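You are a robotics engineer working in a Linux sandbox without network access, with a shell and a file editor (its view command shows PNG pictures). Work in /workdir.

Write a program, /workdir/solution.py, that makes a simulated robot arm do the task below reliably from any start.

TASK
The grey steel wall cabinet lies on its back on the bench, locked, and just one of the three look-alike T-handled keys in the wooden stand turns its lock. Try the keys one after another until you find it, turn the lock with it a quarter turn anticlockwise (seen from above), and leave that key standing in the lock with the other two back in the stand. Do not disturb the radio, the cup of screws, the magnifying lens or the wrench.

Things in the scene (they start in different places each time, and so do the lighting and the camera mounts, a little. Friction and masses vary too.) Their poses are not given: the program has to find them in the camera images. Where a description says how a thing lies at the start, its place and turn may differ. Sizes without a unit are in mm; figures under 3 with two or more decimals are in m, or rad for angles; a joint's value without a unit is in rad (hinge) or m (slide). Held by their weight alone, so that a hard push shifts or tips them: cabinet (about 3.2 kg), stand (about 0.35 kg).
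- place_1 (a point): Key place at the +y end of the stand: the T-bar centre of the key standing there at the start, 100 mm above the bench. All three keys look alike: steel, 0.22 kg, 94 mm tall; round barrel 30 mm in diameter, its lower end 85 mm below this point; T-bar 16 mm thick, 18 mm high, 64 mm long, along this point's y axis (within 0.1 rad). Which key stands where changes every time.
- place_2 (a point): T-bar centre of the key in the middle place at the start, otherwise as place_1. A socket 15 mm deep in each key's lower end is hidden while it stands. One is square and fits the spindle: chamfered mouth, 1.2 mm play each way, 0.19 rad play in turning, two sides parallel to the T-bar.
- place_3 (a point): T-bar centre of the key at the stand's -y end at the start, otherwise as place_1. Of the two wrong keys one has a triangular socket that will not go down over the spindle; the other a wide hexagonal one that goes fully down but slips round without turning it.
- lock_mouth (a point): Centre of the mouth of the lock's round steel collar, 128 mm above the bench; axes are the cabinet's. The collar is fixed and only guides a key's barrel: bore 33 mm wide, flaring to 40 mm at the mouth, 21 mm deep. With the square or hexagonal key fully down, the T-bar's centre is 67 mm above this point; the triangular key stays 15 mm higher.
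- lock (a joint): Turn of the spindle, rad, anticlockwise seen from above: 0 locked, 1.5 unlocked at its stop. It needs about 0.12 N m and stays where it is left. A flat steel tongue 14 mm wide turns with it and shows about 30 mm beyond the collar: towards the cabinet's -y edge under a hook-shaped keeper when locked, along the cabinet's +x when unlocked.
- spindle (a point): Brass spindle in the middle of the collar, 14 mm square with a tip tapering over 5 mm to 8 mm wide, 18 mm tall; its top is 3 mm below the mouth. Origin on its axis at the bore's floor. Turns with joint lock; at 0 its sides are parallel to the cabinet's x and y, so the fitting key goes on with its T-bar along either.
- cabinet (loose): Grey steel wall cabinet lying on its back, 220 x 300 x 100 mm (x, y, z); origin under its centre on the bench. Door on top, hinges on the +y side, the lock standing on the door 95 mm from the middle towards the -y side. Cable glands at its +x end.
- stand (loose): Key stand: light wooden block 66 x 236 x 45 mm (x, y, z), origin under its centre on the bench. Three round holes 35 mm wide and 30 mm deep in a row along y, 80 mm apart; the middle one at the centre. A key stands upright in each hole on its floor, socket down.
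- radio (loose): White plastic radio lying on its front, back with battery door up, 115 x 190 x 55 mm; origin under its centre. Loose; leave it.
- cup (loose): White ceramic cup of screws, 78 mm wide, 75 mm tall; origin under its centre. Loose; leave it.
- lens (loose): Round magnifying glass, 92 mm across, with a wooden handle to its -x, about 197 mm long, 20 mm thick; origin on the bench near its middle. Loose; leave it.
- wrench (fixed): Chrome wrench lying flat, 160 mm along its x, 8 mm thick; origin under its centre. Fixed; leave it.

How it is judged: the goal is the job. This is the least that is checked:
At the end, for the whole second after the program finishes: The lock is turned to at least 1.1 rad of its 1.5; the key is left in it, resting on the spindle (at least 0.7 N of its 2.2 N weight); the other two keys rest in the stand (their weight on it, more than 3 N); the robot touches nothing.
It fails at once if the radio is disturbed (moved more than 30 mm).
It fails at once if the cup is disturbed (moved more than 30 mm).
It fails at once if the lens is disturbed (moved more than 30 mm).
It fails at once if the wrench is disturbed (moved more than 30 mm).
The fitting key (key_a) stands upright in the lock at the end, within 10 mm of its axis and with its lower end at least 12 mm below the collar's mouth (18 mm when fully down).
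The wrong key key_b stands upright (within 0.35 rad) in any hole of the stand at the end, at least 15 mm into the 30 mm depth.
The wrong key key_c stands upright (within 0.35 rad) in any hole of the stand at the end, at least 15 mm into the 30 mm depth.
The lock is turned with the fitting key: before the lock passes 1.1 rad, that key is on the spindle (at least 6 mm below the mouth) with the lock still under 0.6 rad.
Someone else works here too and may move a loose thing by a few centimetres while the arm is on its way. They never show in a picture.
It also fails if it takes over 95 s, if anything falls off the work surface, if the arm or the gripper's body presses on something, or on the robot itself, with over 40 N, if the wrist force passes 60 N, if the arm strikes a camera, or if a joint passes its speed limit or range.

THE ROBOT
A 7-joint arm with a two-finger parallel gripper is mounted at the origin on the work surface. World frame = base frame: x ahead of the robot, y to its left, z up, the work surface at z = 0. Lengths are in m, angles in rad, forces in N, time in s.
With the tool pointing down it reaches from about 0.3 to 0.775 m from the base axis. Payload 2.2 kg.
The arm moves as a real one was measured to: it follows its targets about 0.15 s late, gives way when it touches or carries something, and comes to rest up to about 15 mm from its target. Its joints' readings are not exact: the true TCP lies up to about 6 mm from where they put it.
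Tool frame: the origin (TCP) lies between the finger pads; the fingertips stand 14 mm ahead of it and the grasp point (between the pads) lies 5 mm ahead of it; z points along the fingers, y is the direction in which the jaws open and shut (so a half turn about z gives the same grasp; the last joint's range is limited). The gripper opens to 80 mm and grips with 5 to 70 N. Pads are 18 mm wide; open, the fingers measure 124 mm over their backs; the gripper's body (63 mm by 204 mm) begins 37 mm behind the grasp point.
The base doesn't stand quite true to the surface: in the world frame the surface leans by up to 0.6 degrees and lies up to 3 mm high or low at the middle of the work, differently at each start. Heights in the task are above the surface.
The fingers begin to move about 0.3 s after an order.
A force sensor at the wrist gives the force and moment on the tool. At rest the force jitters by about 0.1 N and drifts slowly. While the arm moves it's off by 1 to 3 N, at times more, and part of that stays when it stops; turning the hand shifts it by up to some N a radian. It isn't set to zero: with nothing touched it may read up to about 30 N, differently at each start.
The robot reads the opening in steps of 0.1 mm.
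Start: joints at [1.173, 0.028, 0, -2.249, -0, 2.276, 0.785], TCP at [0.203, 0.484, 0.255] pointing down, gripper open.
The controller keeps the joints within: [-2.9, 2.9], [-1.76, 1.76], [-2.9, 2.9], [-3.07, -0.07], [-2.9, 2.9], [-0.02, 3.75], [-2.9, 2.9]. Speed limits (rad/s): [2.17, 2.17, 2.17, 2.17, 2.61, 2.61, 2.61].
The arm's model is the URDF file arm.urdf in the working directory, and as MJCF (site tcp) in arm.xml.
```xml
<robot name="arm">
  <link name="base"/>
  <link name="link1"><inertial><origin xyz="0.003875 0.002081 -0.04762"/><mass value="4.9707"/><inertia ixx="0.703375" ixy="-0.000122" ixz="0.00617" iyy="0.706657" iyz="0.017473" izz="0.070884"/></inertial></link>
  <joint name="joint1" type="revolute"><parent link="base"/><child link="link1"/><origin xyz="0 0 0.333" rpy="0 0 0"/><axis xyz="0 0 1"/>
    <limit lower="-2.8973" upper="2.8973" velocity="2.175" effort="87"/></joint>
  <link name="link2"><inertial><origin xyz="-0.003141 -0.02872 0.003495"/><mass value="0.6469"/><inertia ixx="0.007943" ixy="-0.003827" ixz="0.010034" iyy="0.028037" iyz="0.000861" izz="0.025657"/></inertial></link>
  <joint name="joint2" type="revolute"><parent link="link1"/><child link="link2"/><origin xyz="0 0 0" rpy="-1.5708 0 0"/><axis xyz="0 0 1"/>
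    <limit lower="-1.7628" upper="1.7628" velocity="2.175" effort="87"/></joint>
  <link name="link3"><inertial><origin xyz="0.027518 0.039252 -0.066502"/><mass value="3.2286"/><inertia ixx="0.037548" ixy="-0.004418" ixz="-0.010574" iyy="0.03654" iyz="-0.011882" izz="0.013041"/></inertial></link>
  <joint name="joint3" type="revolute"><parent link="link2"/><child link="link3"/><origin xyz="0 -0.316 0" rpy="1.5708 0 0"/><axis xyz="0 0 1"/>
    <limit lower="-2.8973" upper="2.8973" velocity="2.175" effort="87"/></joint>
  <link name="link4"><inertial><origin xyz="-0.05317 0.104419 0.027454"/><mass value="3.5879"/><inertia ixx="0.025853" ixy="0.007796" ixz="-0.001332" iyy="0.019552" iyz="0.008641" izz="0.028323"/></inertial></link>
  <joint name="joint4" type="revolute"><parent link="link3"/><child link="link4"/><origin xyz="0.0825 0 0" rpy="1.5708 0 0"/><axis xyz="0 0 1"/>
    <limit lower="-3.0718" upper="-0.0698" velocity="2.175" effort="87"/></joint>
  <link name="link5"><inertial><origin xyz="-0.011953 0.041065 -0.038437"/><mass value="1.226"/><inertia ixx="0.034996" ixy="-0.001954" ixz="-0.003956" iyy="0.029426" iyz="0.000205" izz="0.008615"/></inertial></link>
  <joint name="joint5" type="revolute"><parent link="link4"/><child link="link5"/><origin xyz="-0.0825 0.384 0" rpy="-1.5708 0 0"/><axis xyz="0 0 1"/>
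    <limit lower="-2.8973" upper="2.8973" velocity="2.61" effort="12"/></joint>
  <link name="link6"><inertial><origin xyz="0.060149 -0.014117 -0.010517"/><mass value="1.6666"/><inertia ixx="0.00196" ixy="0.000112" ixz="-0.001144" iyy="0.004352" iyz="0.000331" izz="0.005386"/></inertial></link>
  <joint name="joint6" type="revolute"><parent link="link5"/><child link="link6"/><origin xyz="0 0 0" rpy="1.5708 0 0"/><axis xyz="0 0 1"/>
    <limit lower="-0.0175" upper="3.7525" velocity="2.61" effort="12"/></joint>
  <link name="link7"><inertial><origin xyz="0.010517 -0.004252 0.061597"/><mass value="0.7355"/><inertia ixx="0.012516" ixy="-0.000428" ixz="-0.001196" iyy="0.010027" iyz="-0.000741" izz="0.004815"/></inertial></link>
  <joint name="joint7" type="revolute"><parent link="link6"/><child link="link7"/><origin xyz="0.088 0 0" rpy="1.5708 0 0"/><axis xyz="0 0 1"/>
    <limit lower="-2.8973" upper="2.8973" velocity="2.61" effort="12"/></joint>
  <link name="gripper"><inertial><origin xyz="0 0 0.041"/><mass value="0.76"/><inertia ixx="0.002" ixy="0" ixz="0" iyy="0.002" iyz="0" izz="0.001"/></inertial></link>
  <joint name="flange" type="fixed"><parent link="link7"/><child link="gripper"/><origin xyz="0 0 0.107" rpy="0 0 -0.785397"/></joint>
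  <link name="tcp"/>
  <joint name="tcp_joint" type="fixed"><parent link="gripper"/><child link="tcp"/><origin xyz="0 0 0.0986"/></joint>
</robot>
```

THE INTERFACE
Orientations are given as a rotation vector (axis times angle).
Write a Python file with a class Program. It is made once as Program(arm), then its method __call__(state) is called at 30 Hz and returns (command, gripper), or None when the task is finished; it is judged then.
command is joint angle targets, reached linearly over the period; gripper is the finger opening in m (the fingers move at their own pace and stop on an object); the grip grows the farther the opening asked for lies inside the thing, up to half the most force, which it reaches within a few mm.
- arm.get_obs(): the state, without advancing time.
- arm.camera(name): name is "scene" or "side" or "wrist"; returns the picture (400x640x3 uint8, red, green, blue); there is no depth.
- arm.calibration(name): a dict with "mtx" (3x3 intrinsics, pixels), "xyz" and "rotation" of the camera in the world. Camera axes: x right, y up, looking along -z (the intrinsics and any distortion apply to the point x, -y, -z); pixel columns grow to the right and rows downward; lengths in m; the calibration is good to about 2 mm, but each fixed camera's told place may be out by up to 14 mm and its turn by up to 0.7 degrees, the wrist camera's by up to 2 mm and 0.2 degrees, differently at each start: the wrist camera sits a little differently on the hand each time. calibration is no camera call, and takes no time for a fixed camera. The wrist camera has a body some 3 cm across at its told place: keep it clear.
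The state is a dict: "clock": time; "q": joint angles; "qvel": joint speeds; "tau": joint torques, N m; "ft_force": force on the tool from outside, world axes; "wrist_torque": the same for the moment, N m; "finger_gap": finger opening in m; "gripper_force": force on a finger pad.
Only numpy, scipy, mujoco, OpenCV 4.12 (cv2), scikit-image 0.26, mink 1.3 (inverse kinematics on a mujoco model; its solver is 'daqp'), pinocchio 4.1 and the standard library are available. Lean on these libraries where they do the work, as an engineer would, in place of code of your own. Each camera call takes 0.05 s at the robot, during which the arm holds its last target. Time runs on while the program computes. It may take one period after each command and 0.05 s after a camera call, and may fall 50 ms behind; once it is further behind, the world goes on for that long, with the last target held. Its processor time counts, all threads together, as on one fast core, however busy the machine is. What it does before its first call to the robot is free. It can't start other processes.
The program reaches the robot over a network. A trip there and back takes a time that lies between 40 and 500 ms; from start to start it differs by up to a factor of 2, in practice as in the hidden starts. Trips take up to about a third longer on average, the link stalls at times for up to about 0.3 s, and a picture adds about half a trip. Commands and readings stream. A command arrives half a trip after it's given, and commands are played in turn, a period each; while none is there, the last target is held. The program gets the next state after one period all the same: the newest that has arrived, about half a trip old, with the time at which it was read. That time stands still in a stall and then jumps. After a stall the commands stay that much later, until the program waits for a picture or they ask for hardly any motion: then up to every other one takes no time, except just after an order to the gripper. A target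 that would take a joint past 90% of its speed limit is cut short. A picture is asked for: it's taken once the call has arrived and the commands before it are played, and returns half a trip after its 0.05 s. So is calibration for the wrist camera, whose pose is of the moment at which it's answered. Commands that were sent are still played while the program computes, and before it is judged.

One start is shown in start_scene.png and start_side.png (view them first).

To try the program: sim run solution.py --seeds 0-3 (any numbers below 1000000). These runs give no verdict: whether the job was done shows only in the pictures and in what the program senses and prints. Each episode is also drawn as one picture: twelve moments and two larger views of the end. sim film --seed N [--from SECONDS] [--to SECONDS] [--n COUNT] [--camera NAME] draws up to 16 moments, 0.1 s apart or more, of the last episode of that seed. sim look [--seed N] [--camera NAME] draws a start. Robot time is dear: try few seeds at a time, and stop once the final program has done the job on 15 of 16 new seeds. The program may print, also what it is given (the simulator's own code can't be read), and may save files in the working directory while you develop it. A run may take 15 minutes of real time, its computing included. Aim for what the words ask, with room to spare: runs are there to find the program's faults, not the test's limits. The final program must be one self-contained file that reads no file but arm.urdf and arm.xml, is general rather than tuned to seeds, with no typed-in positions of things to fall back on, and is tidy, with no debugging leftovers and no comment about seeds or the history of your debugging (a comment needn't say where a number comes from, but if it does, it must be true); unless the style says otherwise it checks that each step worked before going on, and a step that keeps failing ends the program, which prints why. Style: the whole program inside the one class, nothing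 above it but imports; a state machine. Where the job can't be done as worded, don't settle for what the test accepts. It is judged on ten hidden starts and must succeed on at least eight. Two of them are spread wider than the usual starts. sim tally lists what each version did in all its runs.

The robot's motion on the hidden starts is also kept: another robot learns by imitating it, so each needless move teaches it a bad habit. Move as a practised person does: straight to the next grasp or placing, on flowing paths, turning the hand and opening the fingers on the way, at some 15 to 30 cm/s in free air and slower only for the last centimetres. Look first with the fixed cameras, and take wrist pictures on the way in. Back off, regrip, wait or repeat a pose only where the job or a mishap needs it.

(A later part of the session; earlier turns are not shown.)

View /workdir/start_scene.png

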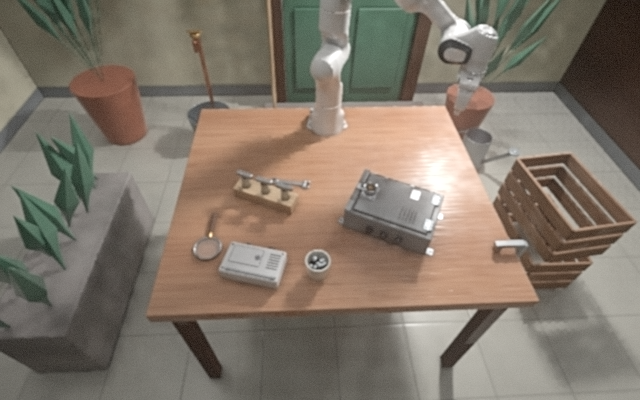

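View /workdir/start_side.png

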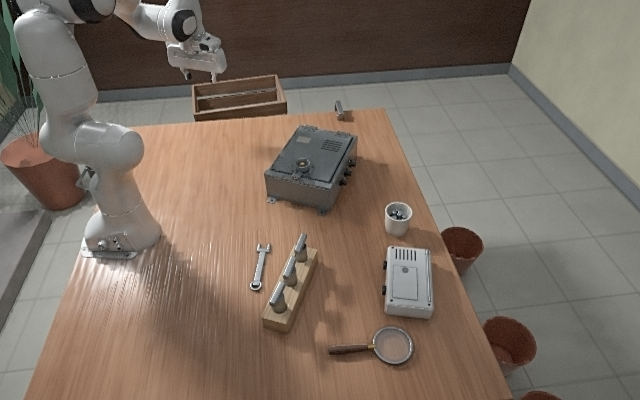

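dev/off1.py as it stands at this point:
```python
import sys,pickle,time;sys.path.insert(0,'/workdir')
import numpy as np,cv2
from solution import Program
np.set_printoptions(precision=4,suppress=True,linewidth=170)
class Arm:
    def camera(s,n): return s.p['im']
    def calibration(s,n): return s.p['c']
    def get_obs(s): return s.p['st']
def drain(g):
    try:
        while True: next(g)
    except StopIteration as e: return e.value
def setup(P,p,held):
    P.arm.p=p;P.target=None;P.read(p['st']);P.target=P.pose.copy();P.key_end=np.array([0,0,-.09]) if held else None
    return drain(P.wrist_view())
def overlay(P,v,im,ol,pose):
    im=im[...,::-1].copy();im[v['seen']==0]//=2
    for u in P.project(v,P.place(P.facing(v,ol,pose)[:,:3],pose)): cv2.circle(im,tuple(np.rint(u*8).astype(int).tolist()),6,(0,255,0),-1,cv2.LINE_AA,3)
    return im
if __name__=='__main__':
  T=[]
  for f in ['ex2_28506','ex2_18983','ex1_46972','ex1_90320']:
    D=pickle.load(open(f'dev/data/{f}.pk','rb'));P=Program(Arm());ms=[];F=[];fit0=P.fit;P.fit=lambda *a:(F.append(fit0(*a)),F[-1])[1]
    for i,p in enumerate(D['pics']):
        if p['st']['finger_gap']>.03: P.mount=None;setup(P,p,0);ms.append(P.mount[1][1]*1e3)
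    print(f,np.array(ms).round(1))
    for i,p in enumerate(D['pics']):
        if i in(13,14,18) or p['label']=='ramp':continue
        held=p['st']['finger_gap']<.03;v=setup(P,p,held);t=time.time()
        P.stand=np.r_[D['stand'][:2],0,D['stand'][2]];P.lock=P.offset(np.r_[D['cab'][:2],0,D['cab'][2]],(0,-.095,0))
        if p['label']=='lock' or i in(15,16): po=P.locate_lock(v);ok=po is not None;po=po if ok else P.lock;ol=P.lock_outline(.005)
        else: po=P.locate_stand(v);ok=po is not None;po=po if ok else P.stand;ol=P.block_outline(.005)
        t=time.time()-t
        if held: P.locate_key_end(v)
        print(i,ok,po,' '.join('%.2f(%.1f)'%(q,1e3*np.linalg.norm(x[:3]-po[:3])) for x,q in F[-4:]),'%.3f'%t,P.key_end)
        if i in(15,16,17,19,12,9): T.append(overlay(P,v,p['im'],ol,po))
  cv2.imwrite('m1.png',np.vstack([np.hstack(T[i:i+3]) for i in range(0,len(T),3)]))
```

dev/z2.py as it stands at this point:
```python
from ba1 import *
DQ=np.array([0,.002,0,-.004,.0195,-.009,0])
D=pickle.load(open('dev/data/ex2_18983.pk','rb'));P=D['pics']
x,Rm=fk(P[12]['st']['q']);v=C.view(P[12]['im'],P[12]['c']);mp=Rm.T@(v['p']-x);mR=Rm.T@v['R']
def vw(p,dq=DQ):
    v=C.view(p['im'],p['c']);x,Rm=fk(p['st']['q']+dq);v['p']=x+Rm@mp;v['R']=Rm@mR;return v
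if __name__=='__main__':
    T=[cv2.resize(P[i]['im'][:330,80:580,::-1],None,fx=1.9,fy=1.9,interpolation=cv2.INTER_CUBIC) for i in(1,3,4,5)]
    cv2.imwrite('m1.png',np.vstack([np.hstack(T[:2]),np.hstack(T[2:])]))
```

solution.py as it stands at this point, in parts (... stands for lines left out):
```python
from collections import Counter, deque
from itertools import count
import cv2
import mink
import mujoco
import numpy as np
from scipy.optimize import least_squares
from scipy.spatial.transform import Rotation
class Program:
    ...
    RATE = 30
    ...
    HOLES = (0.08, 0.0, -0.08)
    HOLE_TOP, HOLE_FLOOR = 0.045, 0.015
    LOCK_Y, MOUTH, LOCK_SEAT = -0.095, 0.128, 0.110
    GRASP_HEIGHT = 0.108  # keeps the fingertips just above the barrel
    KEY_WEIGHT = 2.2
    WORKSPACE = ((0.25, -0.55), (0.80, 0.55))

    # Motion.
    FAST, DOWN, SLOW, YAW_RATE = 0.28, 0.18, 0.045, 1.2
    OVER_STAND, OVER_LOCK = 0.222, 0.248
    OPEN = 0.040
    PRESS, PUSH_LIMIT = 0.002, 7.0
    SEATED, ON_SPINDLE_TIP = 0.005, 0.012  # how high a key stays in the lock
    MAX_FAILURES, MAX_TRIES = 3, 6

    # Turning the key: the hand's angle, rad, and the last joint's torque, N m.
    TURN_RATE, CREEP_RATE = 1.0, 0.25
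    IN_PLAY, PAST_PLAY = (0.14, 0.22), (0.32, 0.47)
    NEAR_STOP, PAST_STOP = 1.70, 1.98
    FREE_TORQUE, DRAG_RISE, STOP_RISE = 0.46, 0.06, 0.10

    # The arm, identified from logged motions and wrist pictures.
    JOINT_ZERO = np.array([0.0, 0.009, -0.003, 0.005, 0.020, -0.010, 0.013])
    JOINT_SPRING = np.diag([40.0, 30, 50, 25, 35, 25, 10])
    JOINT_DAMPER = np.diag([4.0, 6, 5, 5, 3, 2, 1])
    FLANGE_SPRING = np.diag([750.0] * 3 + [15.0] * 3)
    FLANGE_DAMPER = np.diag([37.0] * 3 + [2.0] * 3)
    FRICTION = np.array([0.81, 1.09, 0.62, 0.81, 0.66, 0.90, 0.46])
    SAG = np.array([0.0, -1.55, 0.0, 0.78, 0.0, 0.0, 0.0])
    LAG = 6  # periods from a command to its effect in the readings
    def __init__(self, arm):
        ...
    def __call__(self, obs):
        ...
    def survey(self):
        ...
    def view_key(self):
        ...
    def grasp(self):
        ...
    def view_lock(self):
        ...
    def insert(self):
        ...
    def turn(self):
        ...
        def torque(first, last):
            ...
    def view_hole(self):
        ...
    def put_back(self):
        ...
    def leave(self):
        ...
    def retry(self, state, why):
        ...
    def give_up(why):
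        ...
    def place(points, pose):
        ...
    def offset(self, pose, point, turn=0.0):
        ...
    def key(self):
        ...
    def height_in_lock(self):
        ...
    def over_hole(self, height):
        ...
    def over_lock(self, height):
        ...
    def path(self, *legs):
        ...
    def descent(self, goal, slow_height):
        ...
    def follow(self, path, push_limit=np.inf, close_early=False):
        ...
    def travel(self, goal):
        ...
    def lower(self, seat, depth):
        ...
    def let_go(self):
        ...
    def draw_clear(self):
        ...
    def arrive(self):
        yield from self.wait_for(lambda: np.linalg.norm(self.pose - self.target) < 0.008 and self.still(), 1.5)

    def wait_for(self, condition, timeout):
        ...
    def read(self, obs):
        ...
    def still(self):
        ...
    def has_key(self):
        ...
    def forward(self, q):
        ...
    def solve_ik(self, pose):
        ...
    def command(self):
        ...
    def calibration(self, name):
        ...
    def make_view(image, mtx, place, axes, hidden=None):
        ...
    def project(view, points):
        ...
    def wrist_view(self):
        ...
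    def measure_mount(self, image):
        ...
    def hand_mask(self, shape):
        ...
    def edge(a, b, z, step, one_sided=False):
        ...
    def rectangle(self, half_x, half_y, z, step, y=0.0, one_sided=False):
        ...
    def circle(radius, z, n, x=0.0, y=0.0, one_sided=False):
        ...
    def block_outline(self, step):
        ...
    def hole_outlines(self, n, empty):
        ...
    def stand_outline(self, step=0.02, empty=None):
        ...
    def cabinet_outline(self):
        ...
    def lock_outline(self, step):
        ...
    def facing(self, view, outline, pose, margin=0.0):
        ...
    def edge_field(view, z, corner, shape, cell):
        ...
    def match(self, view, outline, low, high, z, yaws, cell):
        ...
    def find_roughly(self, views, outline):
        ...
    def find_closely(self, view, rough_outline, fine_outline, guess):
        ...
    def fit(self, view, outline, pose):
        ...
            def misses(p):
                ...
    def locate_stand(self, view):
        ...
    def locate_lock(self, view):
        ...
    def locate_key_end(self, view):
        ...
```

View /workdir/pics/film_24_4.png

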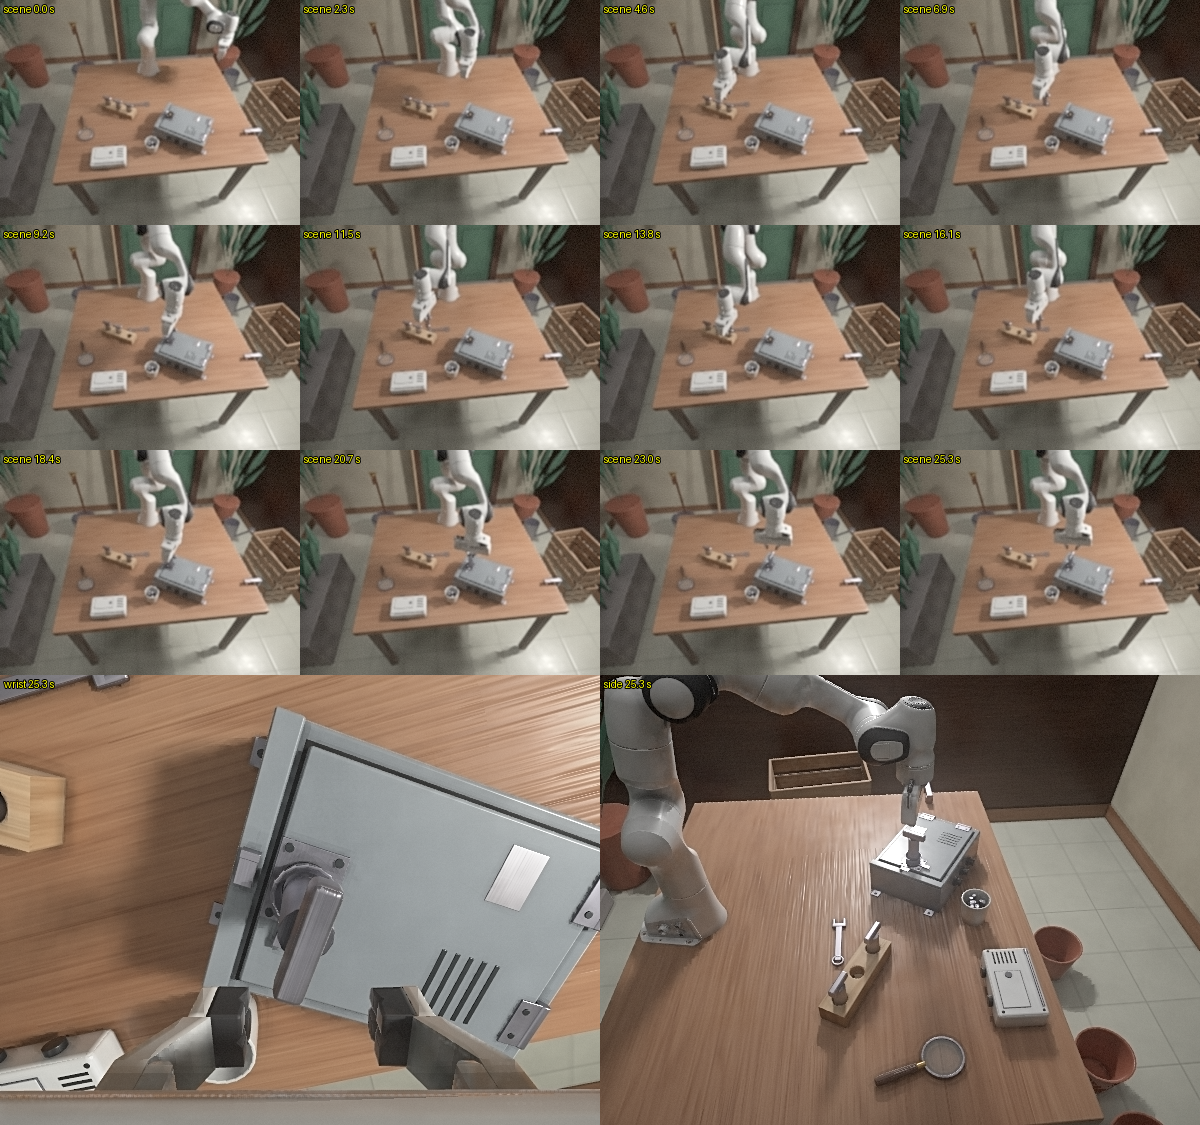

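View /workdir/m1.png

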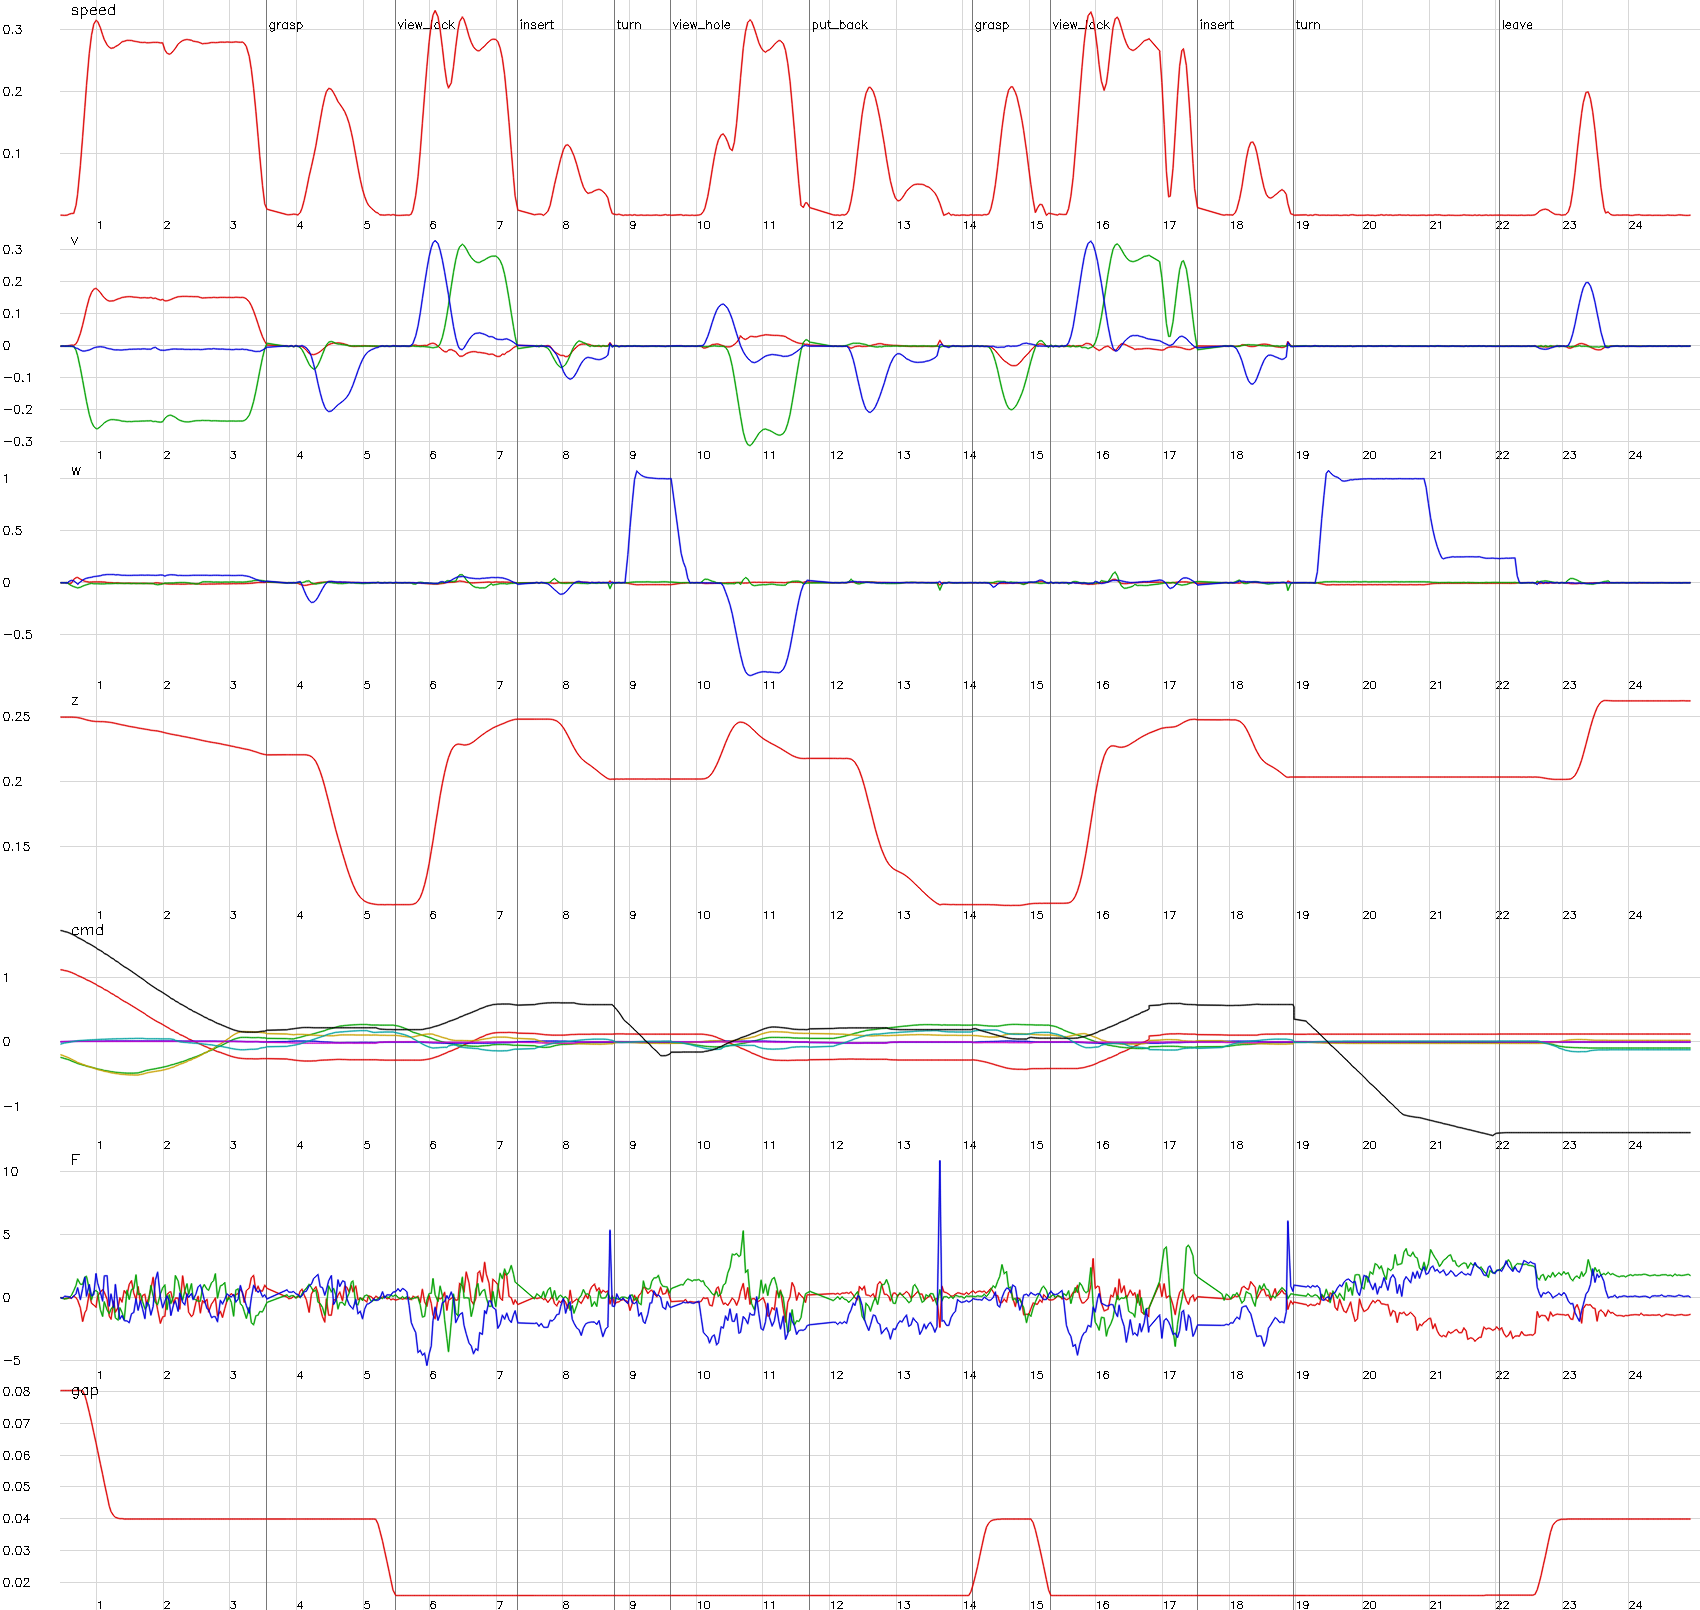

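```bash
cd /workdir; python - <<'E'
s=open('solution.py').read()
def sub(a,b):
    global s
    assert s.count(a)==1,a
    s=s.replace(a,b)
sub("0.28, 0.18, 0.045, 1.2","0.26, 0.18, 0.045, 1.2")
sub("(0.14, 0.22), (0.32, 0.47)","(0.17, 0.26), (0.36, 0.50)")
sub("1.70, 1.98","1.75, 2.05")
sub("0.46, 0.06, 0.10","0.46, 0.065, 0.09")
sub("np.linalg.norm(self.pose - self.target) < 0.008","np.linalg.norm((self.pose - self.target)[:3]) < 0.008")
open('solution.py','w').write(s)
E
cat > dev/margin.py <<'E'
from off1 import *
import glob
def views(P,D):
    out=[]
    for c in('scene','side'):
        if 'pics' in D: p=[p for p in D['pics'] if p['cam']==c][0]
        else: p=dict(im=D[c][0],c=D[c][1])
        P.arm.p=p;out.append(P.make_view(p['im'],*P.calibration(c)))
    return out
for f in sys.argv[1:]:
    D=pickle.load(open(f,'rb'));P=Program(Arm());V=views(P,D);print(f[-12:],end=' ')
    for ol in(P.stand_outline(),P.cabinet_outline()):
        S=[];m0=P.match;P.match=lambda *a:(S.append(m0(*a)),S[-1])[1];po=P.find_roughly(V,ol);del P.match
        A=np.mean([[cv2.dilate(l,np.ones((11,11),np.uint8)) for l in s] for s in S],0);k,i,j=np.unravel_index(A.argmax(),A.shape);b=A.max()
        A[max(k-3,0):k+4,max(i-12,0):i+13,max(j-12,0):j+13]=0;k2,i2,j2=np.unravel_index(A.argmax(),A.shape)
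        print(po.round(2),'%.2f %.2f'%(b,A.max()),(int(k2-k),int(i2-i)*5,int(j2-j)*5),end=' | ')
    print()
E
python dev/margin.py dev/data/s[0-9]*.pk
cat > dev/shift.py <<'E'
"""Shift the scene under the hand (plane warp of a real picture, hand pasted back) and see whether the fit follows."""
from off1 import *
from collections import Counter
rng=np.random.default_rng(0);T=[]
for f in['ex2_28506','ex2_18983','ex1_46972','ex1_90320']:
    D=pickle.load(open(f'dev/data/{f}.pk','rb'));P=Program(Arm());ps=D['pics'];setup(P,ps[0],0)
    H2=pickle.load(open('dev/data/ex2_18983.pk','rb'))['pics']
    for what,src,hand,z,held in(('lock',1,15,.1,1),('stand',12 if f<'ex2' is None or f[2]=='2' else 2,19,.045,0))+((('lock',3,15,.1,1),) if f[2]=='2' else ()):
        p=ps[src];v=setup(P,p,0);pose0=P.pose.copy()
        P.stand=np.r_[D['stand'][:2],0,D['stand'][2]];P.lock=P.offset(np.r_[D['cab'][:2],0,D['cab'][2]],(0,-.095,0))
        loc=P.locate_lock if what=='lock' else P.locate_stand;true=loc(v)
        base=cv2.inpaint(p['im'],(v['seen']==0).astype(np.uint8),3,cv2.INPAINT_TELEA)
        P.gap=H2[hand]['st']['finger_gap'];P.key_end=np.array([0,0,-.093]) if held else None;mask=P.hand_mask((400,640));res=[]
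        for n in range(40):
            r,a=rng.uniform(.02,.06),rng.uniform(0,6.3);guess=true+[r*np.cos(a),r*np.sin(a),rng.normal()*.003,rng.uniform(-.15,.15)]
            h=P.offset(guess,(0,0,.248),0 if src==3 else np.pi/2) if what=='lock' else P.offset(guess,(0,.08,.222),np.pi/2)
            c,s=np.cos(h[3]),np.sin(h[3]);Rm=np.array([[c,s,0],[s,-c,0],[0,0,-1.]]);mtx,pl,ax=P.mount
            w=P.make_view(base,mtx,h[:3]+Rm@pl,Rm@ax);Hm=lambda u:u['matrix']@(np.diag([1,1,z+true[2]])-np.outer(u['place'],[0,0,1]))
            im=cv2.warpPerspective(base,Hm(w)@np.linalg.inv(Hm(v)),(640,400),borderMode=cv2.BORDER_REPLICATE);im[mask>0]=H2[hand]['im'][mask>0]
            w=P.make_view(im,mtx,h[:3]+Rm@pl,Rm@ax,mask);P.stand=P.lock=guess;po=loc(w)
            e=None if po is None else np.linalg.norm((po-true)[:2])*1e3;res.append('none' if e is None else '<2' if e<2 else '<4' if e<4 else 'BAD')
            if res[-1] in('none','BAD'):
                print('   ',res[-1],e,(Rm.T@(true-guess)[:3]*1e3).round());T.append(im[...,::-1] if po is None else overlay(P,w,im,P.lock_outline(.005) if what=='lock' else P.block_outline(.005),po))
        print(f,what,src,Counter(res))
T=T[:12]
while len(T)%3 or not T:T.append(np.zeros((400,640,3),np.uint8))
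cv2.imwrite('m1.png',np.vstack([np.hstack(T[i:i+3]) for i in range(0,len(T),3)]))
E
python dev/shift.py
```

```text
v/data/s0.pk [ 0.51 -0.07  0.    0.08] 0.53 0.38 (-4, 145, 370) | [ 0.55  0.33  0.   -0.32] 0.64 0.40 (1, -5, 65) | 
v/data/s1.pk [ 0.48 -0.13  0.   -0.24] 0.58 0.37 (0, 20, 75) | [0.61 0.32 0.   0.08] 0.63 0.40 (0, -5, 65) | 
/data/s10.pk [ 0.53 -0.22  0.    0.24] 0.50 0.36 (-5, 165, 400) | [ 0.59  0.23  0.   -0.16] 0.68 0.45 (-1, 65, -5) | 
/data/s11.pk [ 0.58 -0.12  0.   -0.24] 0.51 0.36 (0, -20, -75) | [ 0.63  0.29  0.   -0.32] 0.69 0.41 (-1, 65, 0) | 
v/data/s2.pk [ 0.58 -0.2   0.   -0.24] 0.52 0.40 (0, 0, 65) | [ 0.6   0.2   0.   -0.24] 0.75 0.52 (0, 0, 65) | 
v/data/s3.pk [ 0.62 -0.22  0.    0.  ] 0.58 0.39 (0, 0, -80) | [0.57 0.2  0.   0.24] 0.62 0.39 (0, -5, 65) | 
v/data/s4.pk [ 0.41 -0.25  0.   -0.48] 0.48 0.33 (-1, 315, 365) | [ 0.63  0.15  0.   -0.56] 0.67 0.42 (1, -10, 65) | 
v/data/s5.pk [ 0.48 -0.14  0.   -0.08] 0.54 0.34 (0, 5, 65) | [0.51 0.34 0.   0.08] 0.65 0.49 (0, -5, 65) | 
v/data/s6.pk [ 0.54 -0.11  0.    0.  ] 0.58 0.40 (0, 0, 65) | [0.49 0.3  0.   0.  ] 0.64 0.47 (-1, 65, 0) | 
v/data/s7.pk [ 0.59 -0.17  0.    0.48] 0.53 0.32 (0, 0, 65) | [0.51 0.28 0.   0.16] 0.68 0.46 (0, -5, 65) | 
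v/data/s8.pk [ 0.6  -0.2   0.    0.16] 0.51 0.33 (0, 10, -80) | [0.48 0.26 0.   0.32] 0.60 0.38 (0, 0, 65) | 
v/data/s9.pk [ 0.54 -0.05  0.    0.64] 0.53 0.31 (0, -45, 65) | [0.42 0.32 0.   0.56] 0.64 0.42 (0, -5, 65) | 
    BAD 4.154676903315846 [ 38. -36.   4.]
    BAD 4.641047028549944 [ 18. -38.  -2.]
    BAD 4.882594256411559 [ -6. -54.  -4.]
    BAD 5.263374992083107 [-15. -53.  -4.]
    BAD 4.2066844531635015 [ 31. -37.   2.]
    BAD 4.661172398167672 [ 27. -50.  -1.]
    BAD 4.5766009310876905 [ 34. -49.   1.]
    BAD 5.006829699520289 [ -5. -44.  -2.]
    BAD 5.071850745099184 [-12. -52.   3.]
    BAD 4.692834815365074 [ 41. -10.  -3.]
    BAD 4.332575081234224 [-12. -32.  -1.]
    BAD 4.131053900806129 [ 29. -38.  -0.]
ex2_28506 lock 1 Counter({'<4': 17, 'BAD': 12, '<2': 11})
    BAD 4.810801028951573 [-41. -14.   4.]
    BAD 4.876836743303985 [-38. -38.  -4.]
ex2_28506 stand 12 Counter({'<2': 38, 'BAD': 2})
    BAD 7.268314699655118 [ 10. -21.  -3.]
    BAD 7.876452742540299 [17. 44. -3.]
    BAD 7.977016560312685 [28.  1.  1.]
    BAD 6.394246684748793 [ 38. -25.   4.]
    BAD 12.18175392030712 [24. 36.  4.]
    BAD 8.04443135521062 [ 23. -12.  -1.]
    BAD 9.051859587138283 [-12.  34.  -3.]
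    BAD 8.217559268393169 [ -7. -38.  -4.]
    BAD 7.466264682105552 [  5. -27.   1.]
    BAD 8.070489801368412 [ 7. 19. -3.]
    BAD 7.589040078602016 [26. -6.  2.]
    BAD 13.506015243278288 [-46.  21.   4.]
    BAD 6.846626727786666 [ 12. -42.  -1.]
    BAD 9.01646570221369 [-12.  29.  -3.]
    none None [52. 11.  4.]
    BAD 7.504818659940497 [ 12. -23.   3.]
    BAD 9.026467827196376 [-13.  18.  -0.]
ex2_28506 lock 3 Counter({'<2': 17, 'BAD': 16, '<4': 6, 'none': 1})
    BAD 8.154327940813655 [-30. -25.  -6.]
    BAD 4.151199826167882 [-46.  -7.  -2.]
    BAD 5.160417546484105 [-30. -31.   0.]
    BAD 5.178046262001156 [  9. -38.   1.]
    BAD 4.797235692565365 [-22. -21.  -2.]
    BAD 4.223193283769933 [-33. -23.  -2.]
    BAD 5.828771483903721 [-48. -29.   0.]
    BAD 5.498081315454364 [-14. -44.   2.]
    BAD 5.413706314514255 [ 22. -25.   4.]
    BAD 5.26671270539 [ 21. -25.   1.]
    BAD 5.876643546710192 [-29. -33.  -2.]
    BAD 4.586439677491343 [-19. -22.   7.]
    BAD 4.7432848592545565 [-22. -30.   2.]
    BAD 4.265854513463847 [-50.   7.  -2.]
    BAD 7.579988400312478 [-27.  -6.  -4.]
    BAD 4.745783004298693 [-38.  -8.   0.]
    BAD 4.277952335336844 [30. -3. -5.]
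ex2_18983 lock 1 Counter({'BAD': 17, '<4': 13, '<2': 10})
    BAD 6.7663976499481615 [44.  6.  2.]
    none None [26. -9.  0.]
    none None [23.  3. -7.]
    BAD 6.756365841451831 [ 27. -25.   2.]
    BAD 6.787438116158964 [26. 14.  3.]
    none None [19. 14.  1.]
    BAD 6.795383613186598 [22. 49.  0.]
    BAD 6.794679918217064 [ 23. -30.  -3.]
    none None [16. 12. -2.]
    none None [ 22. -17.   2.]
    BAD 6.74550010018069 [43. -6.  5.]
    BAD 6.756374085067472 [ 30. -27.   3.]
    BAD 6.752178950016223 [57.  9.  1.]
    BAD 5.998280704402596 [-47.  35.   2.]
    BAD 6.781267904349167 [26.  7.  1.]
    none None [27. 12.  0.]
    none None [23. 10. -2.]
    BAD 6.776851231762118 [ 48. -13.   4.]
    BAD 6.7678459641879645 [ 52. -30.  -2.]
    none None [ 18. -15.  -1.]
    none None [-37. -24.   7.]
    BAD 6.408859330362842 [-51. -26.  -1.]
    BAD 7.409045775196227 [-56.  14.   2.]
    none None [-58.  13.   3.]
    BAD 5.853386974786643 [-46.  17.  -2.]
    none None [ 18. -33.  -4.]
    none None [21. 18. -1.]
ex2_18983 stand 12 Counter({'BAD': 15, 'none': 12, '<4': 7, '<2': 6})
    BAD 7.501120568438945 [27.  5. -3.]
    BAD 9.076579851813278 [-12. -28.  -1.]
    BAD 7.345290536416347 [33.  9.  4.]
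    BAD 7.888664732842908 [27. 47. -4.]
ex2_18983 lock 3 Counter({'<2': 35, 'BAD': 4, '<4': 1})
    BAD 4.159153549717092 [-14. -40.  -3.]
    BAD 5.828821262588401 [-48. -22.   9.]
    BAD 11.658499788319697 [-40. -19. -10.]
ex1_46972 lock 1 Counter({'<2': 29, '<4': 8, 'BAD': 3})
    BAD 5.6957437382155405 [-43. -37.  -0.]
    BAD 5.61539056431936 [-50. -21.  -3.]
    BAD 5.683822258322056 [-45. -26.   3.]
    BAD 7.873159456681748 [-55.  14.   3.]
ex1_46972 stand 2 Counter({'<2': 36, 'BAD': 4})
    BAD 4.331888052161762 [-56.   6.  -6.]
    BAD 4.080261585755841 [-37.  42.   1.]
    BAD 17.70755107104015 [-54.   7.   1.]
    BAD 10.652349904235777 [-34. -28.  -5.]
ex1_90320 lock 1 Counter({'<2': 30, '<4': 6, 'BAD': 4})
ex1_90320 stand 2 Counter({'<2': 40})
/workdir/dev/shift.py:8: SyntaxWarning: "is" with 'str' literal. Did you mean "=="?
  for what,src,hand,z,held in(('lock',1,15,.1,1),('stand',12 if f<'ex2' is None or f[2]=='2' else 2,19,.045,0))+((('lock',3,15,.1,1),) if f[2]=='2' else ()):
```

```bash
cd /workdir; cat > dev/ex3_tail.py <<'E'

_Sol = Program
class Program(_Sol):
    OFF = [(.045,0,.12),(.025,.04,-.1),(-.03,.04,0),(-.05,0,.1),(-.03,-.04,-.12),(.03,-.04,0)]
    def tour(s, centre):
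        for x, y, a in s.OFF:
            yield from s.travel(s.offset(centre, (x, y, 0), a)); yield from s.wrist_view()
    def view_key(s):
        nxt = yield from super().view_key()
        yield from s.tour(s.over_hole(s.OVER_STAND)); return nxt
    def view_lock(s):
        yield from super().view_lock()
        for k in (1, 0): yield from s.tour(s.offset(s.lock, (0, 0, s.OVER_LOCK), k * np.pi / 2))
        return s.view_hole
    def view_hole(s):
        yield from super().view_hole()
        yield from s.tour(s.over_hole(s.OVER_STAND)); s.MAX_TRIES = 1; return s.put_back
E
cat solution.py dev/ex3_tail.py dev/wrap_tail.py > dev/ex3.py; sim run dev/ex3.py --seeds 7,9; mv dev/data/run_18983.pk dev/data/ex3_7.pk; mv dev/data/run_39753.pk dev/data/ex3_9.pk
cat > dev/shift2.py <<'E'
from off1 import *
T=[];E={}
for f in sys.argv[1:]:
    D=pickle.load(open(f,'rb'));P=Program(Arm());F=[];fit0=P.fit;P.fit=lambda *a:(F.append(fit0(*a)),F[-1])[1];P.mount=D['mount'];print(f)
    for p in [p for p in D['pics'] if p['cam']=='wrist']:
        v=setup(P,p,p['key_end'] is not None);h=P.pose
        lock=p['label']=='view_lock';true=D['log'][-1]['lock' if lock else 'stand']
        if lock: k=round((h[3]-true[3])/(np.pi/2));P.lock=np.r_[h[:2],true[2]+.003,h[3]-k*np.pi/2];po=P.locate_lock(v);ol=P.lock_outline(.005)
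        else: P.stand=P.offset(np.r_[h[:2],true[2]-.003,h[3]-np.pi/2],(0,-.08,0));po=P.locate_stand(v);ol=P.block_outline(.005)
        if p['label']=='view_hole':P.locate_key_end(v)
        print('  ',p['label'],None if po is None else ((po-true)*1e3).round(1),' '.join('%.2f(%.1f)'%(q,1e3*np.linalg.norm(x[:3]-true[:3])) for x,q in F[-4:]),P.key_end*1e3 if p['label']=='view_hole' else '')
        if po is None or np.linalg.norm((po-true)[:3])>.0025: T.append(p['im'][...,::-1] if po is None else overlay(P,v,p['im'],ol,po))
T=T[:9]
while len(T)%3 or not T:T.append(np.zeros((400,640,3),np.uint8))
cv2.imwrite('m1.png',np.vstack([np.hstack(T[i:i+3]) for i in range(0,len(T),3)]))
E
python dev/shift2.py dev/data/ex3_*
```

View /workdir/m1.png

```text
seed 7: ran (39.67 s, 0.35 s of it while the program computed)
  peaks (forces smoothed over 0.04 s; joint_speed as a share of its limit): {'wrist_N': 4.23, 'joint_speed': 0.58}
  printed:
    0.0 view_key | 9.5 grasp | 11.6 view_lock | 26.5 view_hole | 34.8 put_back | giving up: no key turned the lock, each tried twice
    tag 18983
seed 9: ran (41.63 s, 0.28 s of it while the program computed)
  peaks (forces smoothed over 0.04 s; joint_speed as a share of its limit): {'wrist_N': 6.15, 'joint_speed': 0.62}
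  printed:
    0.0 view_key | 9.3 grasp | 11.4 view_lock | 28.2 view_hole | 36.6 put_back | giving up: no key turned the lock, each tried twice
    tag 39753
seed 7 drawn, picture: /workdir/pics/film_26_7.png
seed 9 drawn, picture: /workdir/pics/film_26_9.png
2 run
dev/data/ex3_7.pk
   view_key [ 0.   0.1 -1.2  0.2] 0.54(1.2) 0.54(1.1) 0.54(1.1) 0.54(1.1) 
   view_key [-0.2 -0.6 -0.9 -0. ] 0.55(1.1) 0.55(1.2) 0.54(1.1) 0.55(1.1) 
   view_key [-0.1  0.1 -0.6 -0.6] 0.64(0.6) 0.63(0.6) 0.36(4.5) 0.63(0.6) 
   view_key [-0.5  0.2 -0.  -1.3] 0.67(0.5) 0.67(0.5) 0.67(0.5) 0.30(5.2) 
   view_key [-0.1 -0.2 -1.   0.5] 0.69(1.0) 0.69(1.0) 0.69(1.0) 0.69(1.0) 
   view_key [0.6 1.  0.3 6.9] 0.47(6.0) 0.46(6.1) 0.62(1.2) 0.46(6.0) 
   view_key [0.2 0.9 0.6 0.7] 0.57(1.2) 0.56(1.2) 0.58(1.1) 0.56(1.4) 
   view_lock [ 0.  -0.  -0.  -0.1] 0.60(0.0) 0.60(0.0) 0.60(0.0) 0.60(0.1) 
   view_lock [ 0.2 -0.2 -0.1  1.7] 0.62(0.3) 0.62(0.3) 0.33(23.6) 0.44(19.9) 
   view_lock [ 0.4  0.1 -0.2 -0. ] 0.62(0.8) 0.61(0.9) 0.62(0.4) 0.61(0.5) 
   view_lock [ 0.4  0.1 -0.3  1. ] 0.58(0.4) 0.60(0.5) 0.57(0.4) 0.61(0.5) 
   view_lock [-0.1  0.  -0.3 -1.1] 0.58(0.3) 0.59(0.3) 0.58(0.3) 0.40(1.3) 
   view_lock [0.  0.4 0.9 1.2] 0.63(1.0) 0.19(3.7) 0.64(1.0) 0.63(1.1) 
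   view_lock [-0.2  1.   0.9  3.7] 0.61(1.4) 0.61(1.4) 0.31(1.8) 0.60(1.4) 
   view_lock [1.9 0.  2.  3.4] 0.76(2.8) 0.77(2.7) 0.21(8.5) 0.23(64.2) 
   view_lock [ 1.3  1.1  4.1 -2.1] 0.62(2.3) 0.66(2.1) 0.62(2.2) 0.70(4.5) 
   view_lock [-0.  -0.6 -0.5 -1.7] 0.55(0.8) 0.55(1.7) 0.54(1.9) 0.40(3.8) 
   view_lock [ 0.1 -0.5 -0.8 -1.8] 0.57(0.9) 0.53(1.4) 0.37(9.2) 0.17(5.4) 
   view_lock [ 0.2 -0.5 -0.5  1.8] 0.66(0.8) 0.66(0.8) 0.59(1.9) 0.40(4.8) 
   view_lock [ 1.9 -0.2  2.   3.1] 0.66(2.8) 0.63(3.1) 0.62(3.2) 0.36(5.0) 
   view_hole [ 0.  0. -0.  0.] 0.77(0.1) 0.78(0.0) 0.78(0.0) 0.77(0.1) [  0.359   -0.1764 -90.    ]
   view_hole [-0.2  0.3  0.6  0.7] 0.47(11.9) 0.10(77.1) 0.64(0.7) 0.47(11.9) [  0.3361  -0.2169 -90.    ]
   view_hole [ 0.6  0.2 -1.5 -0. ] 0.70(1.4) 0.70(1.6) 0.70(1.3) 0.70(1.6) [  1.029    0.4702 -90.    ]
   view_hole [-0.4  0.1  0.4 -0.6] 0.86(0.6) 0.85(0.7) 0.86(0.6) 0.86(0.5) [  0.5355   0.1824 -90.    ]
   view_hole [ 0.  -0.3 -0.3  0.7] 0.90(0.4) 0.90(0.4) 0.33(9.5) 0.90(0.4) [  0.3399  -0.2109 -90.    ]
   view_hole [ 0.3  0.7 -0.2  3.5] 0.87(0.8) 0.88(0.8) 0.88(0.8) 0.88(0.8) [  1.0043  -0.769  -90.    ]
   view_hole [ 0.1  0.3 -0.5  0.2] 0.63(0.5) 0.63(0.5) 0.63(0.5) 0.33(10.4) [  0.9049  -0.8838 -90.    ]
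dev/data/ex3_9.pk
   view_key [-0.2 -0.  -0.3 -1.5] 0.51(0.4) 0.52(0.4) 0.20(5.0) 0.52(0.3) 
   view_key [ 0.1 -0.4 -1.2 -0.4] 0.64(1.4) 0.64(1.3) 0.64(1.3) 0.64(1.2) 
   view_key [ 0.4  0.1 -0.5 -1. ] 0.58(0.6) 0.58(0.7) 0.22(8.3) 0.57(0.8) 
   view_key [ 0.   0.3 -0.2 -1.1] 0.62(0.4) 0.62(0.4) 0.63(0.4) 0.62(0.4) 
   view_key [-0.4 -0.1  0.5 -2.3] 0.65(0.7) 0.66(0.7) 0.65(0.7) 0.09(7.5) 
   view_key [ 0.5  1.6  3.2 -2.2] 0.52(3.9) 0.53(3.8) 0.55(3.6) 0.39(4.0) 
   view_key [-0.3 -0.  -0.3 -1. ] 0.74(0.4) 0.73(0.4) 0.16(3.8) 0.73(0.4) 
   view_lock [-0.  -0.  -0.  -0.2] 0.65(2.0) 0.71(0.0) 0.70(0.1) 0.53(2.9) 
   view_lock [-0.4  0.5  1.1 -1.4] 0.61(1.3) 0.42(20.5) 0.62(1.3) 0.42(20.5) 
   view_lock [-0.2  1.2  1.  -2.3] 0.55(1.6) 0.55(1.6) 0.23(4.5) 0.53(1.6) 
   view_lock [-0.2  1.4  0.8  0.7] 0.67(1.6) 0.54(3.4) 0.57(1.6) 0.24(4.4) 
   view_lock [-0.4  1.   0.8  2.8] 0.68(1.4) 0.68(1.3) 0.68(1.4) 0.60(1.5) 
   view_lock [-2.  -0.1  0.4  1.9] 0.55(4.1) 0.58(2.1) 0.56(4.1) 0.44(2.4) 
   view_lock [-1.5  2.6  2.7  7.3] 0.49(3.9) 0.41(3.6) 0.49(4.0) 0.48(4.5) 
   view_lock [-0.5 -0.2  0.1 -1. ] 0.63(3.6) 0.69(0.6) 0.67(5.5) 0.69(5.5) 
   view_lock [ 1.3  2.7  5.5 -3.4] 0.67(6.3) 0.38(4.4) 0.65(0.6) 0.53(10.7) 
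   view_lock [1.4 2.2 3.2 0.2] 0.52(3.1) 0.52(4.1) 0.43(10.0) 0.32(2.0) 
   view_lock [1.3 1.4 1.6 1.4] 0.62(2.5) 0.62(2.4) 0.62(2.3) 0.34(3.1) 
   view_lock [1.3 0.3 0.5 8.3] 0.53(1.6) 0.53(1.4) 0.53(3.8) 0.52(0.4) 
   view_lock [ 0.2  0.9  1.8 -6.3] 0.64(2.0) 0.63(5.0) 0.52(3.6) 0.27(3.8) 
   view_hole [ 0.   0.  -0.1  0.2] 0.68(0.0) 0.68(0.1) 0.36(4.5) 0.68(0.1) [  0.3876   1.2041 -90.    ]
   view_hole None 0.15(67.2) 0.09(75.6) 0.12(70.2) 0.15(67.0) [  0.2537   0.8577 -90.    ]
   view_hole [ 0.1  0.  -0.1 -2.6] 0.74(0.1) 0.73(0.2) 0.73(0.2) 0.75(0.2) [  0.2664   1.2365 -90.    ]
   view_hole [ 0.   0.2 -0.2 -3.5] 0.85(0.3) 0.85(0.4) 0.85(0.3) 0.87(0.2) [  0.3889   1.2036 -90.    ]
   view_hole [-0.3  0.   0.1 -1.9] 0.85(0.3) 0.86(0.3) 0.86(0.4) 0.86(0.4) [  0.4475   2.289  -90.    ]
   view_hole [ 0.7  1.6  5.3 -0.5] 0.73(5.5) 0.74(5.6) 0.74(5.7) 0.74(5.5) [  0.5859   1.0473 -90.    ]
   view_hole [-0.2 -0.1  0.1  0.1] 0.77(0.3) 0.77(0.3) 0.78(0.3) 0.77(0.3) [  0.4717   0.6462 -90.    ]
```

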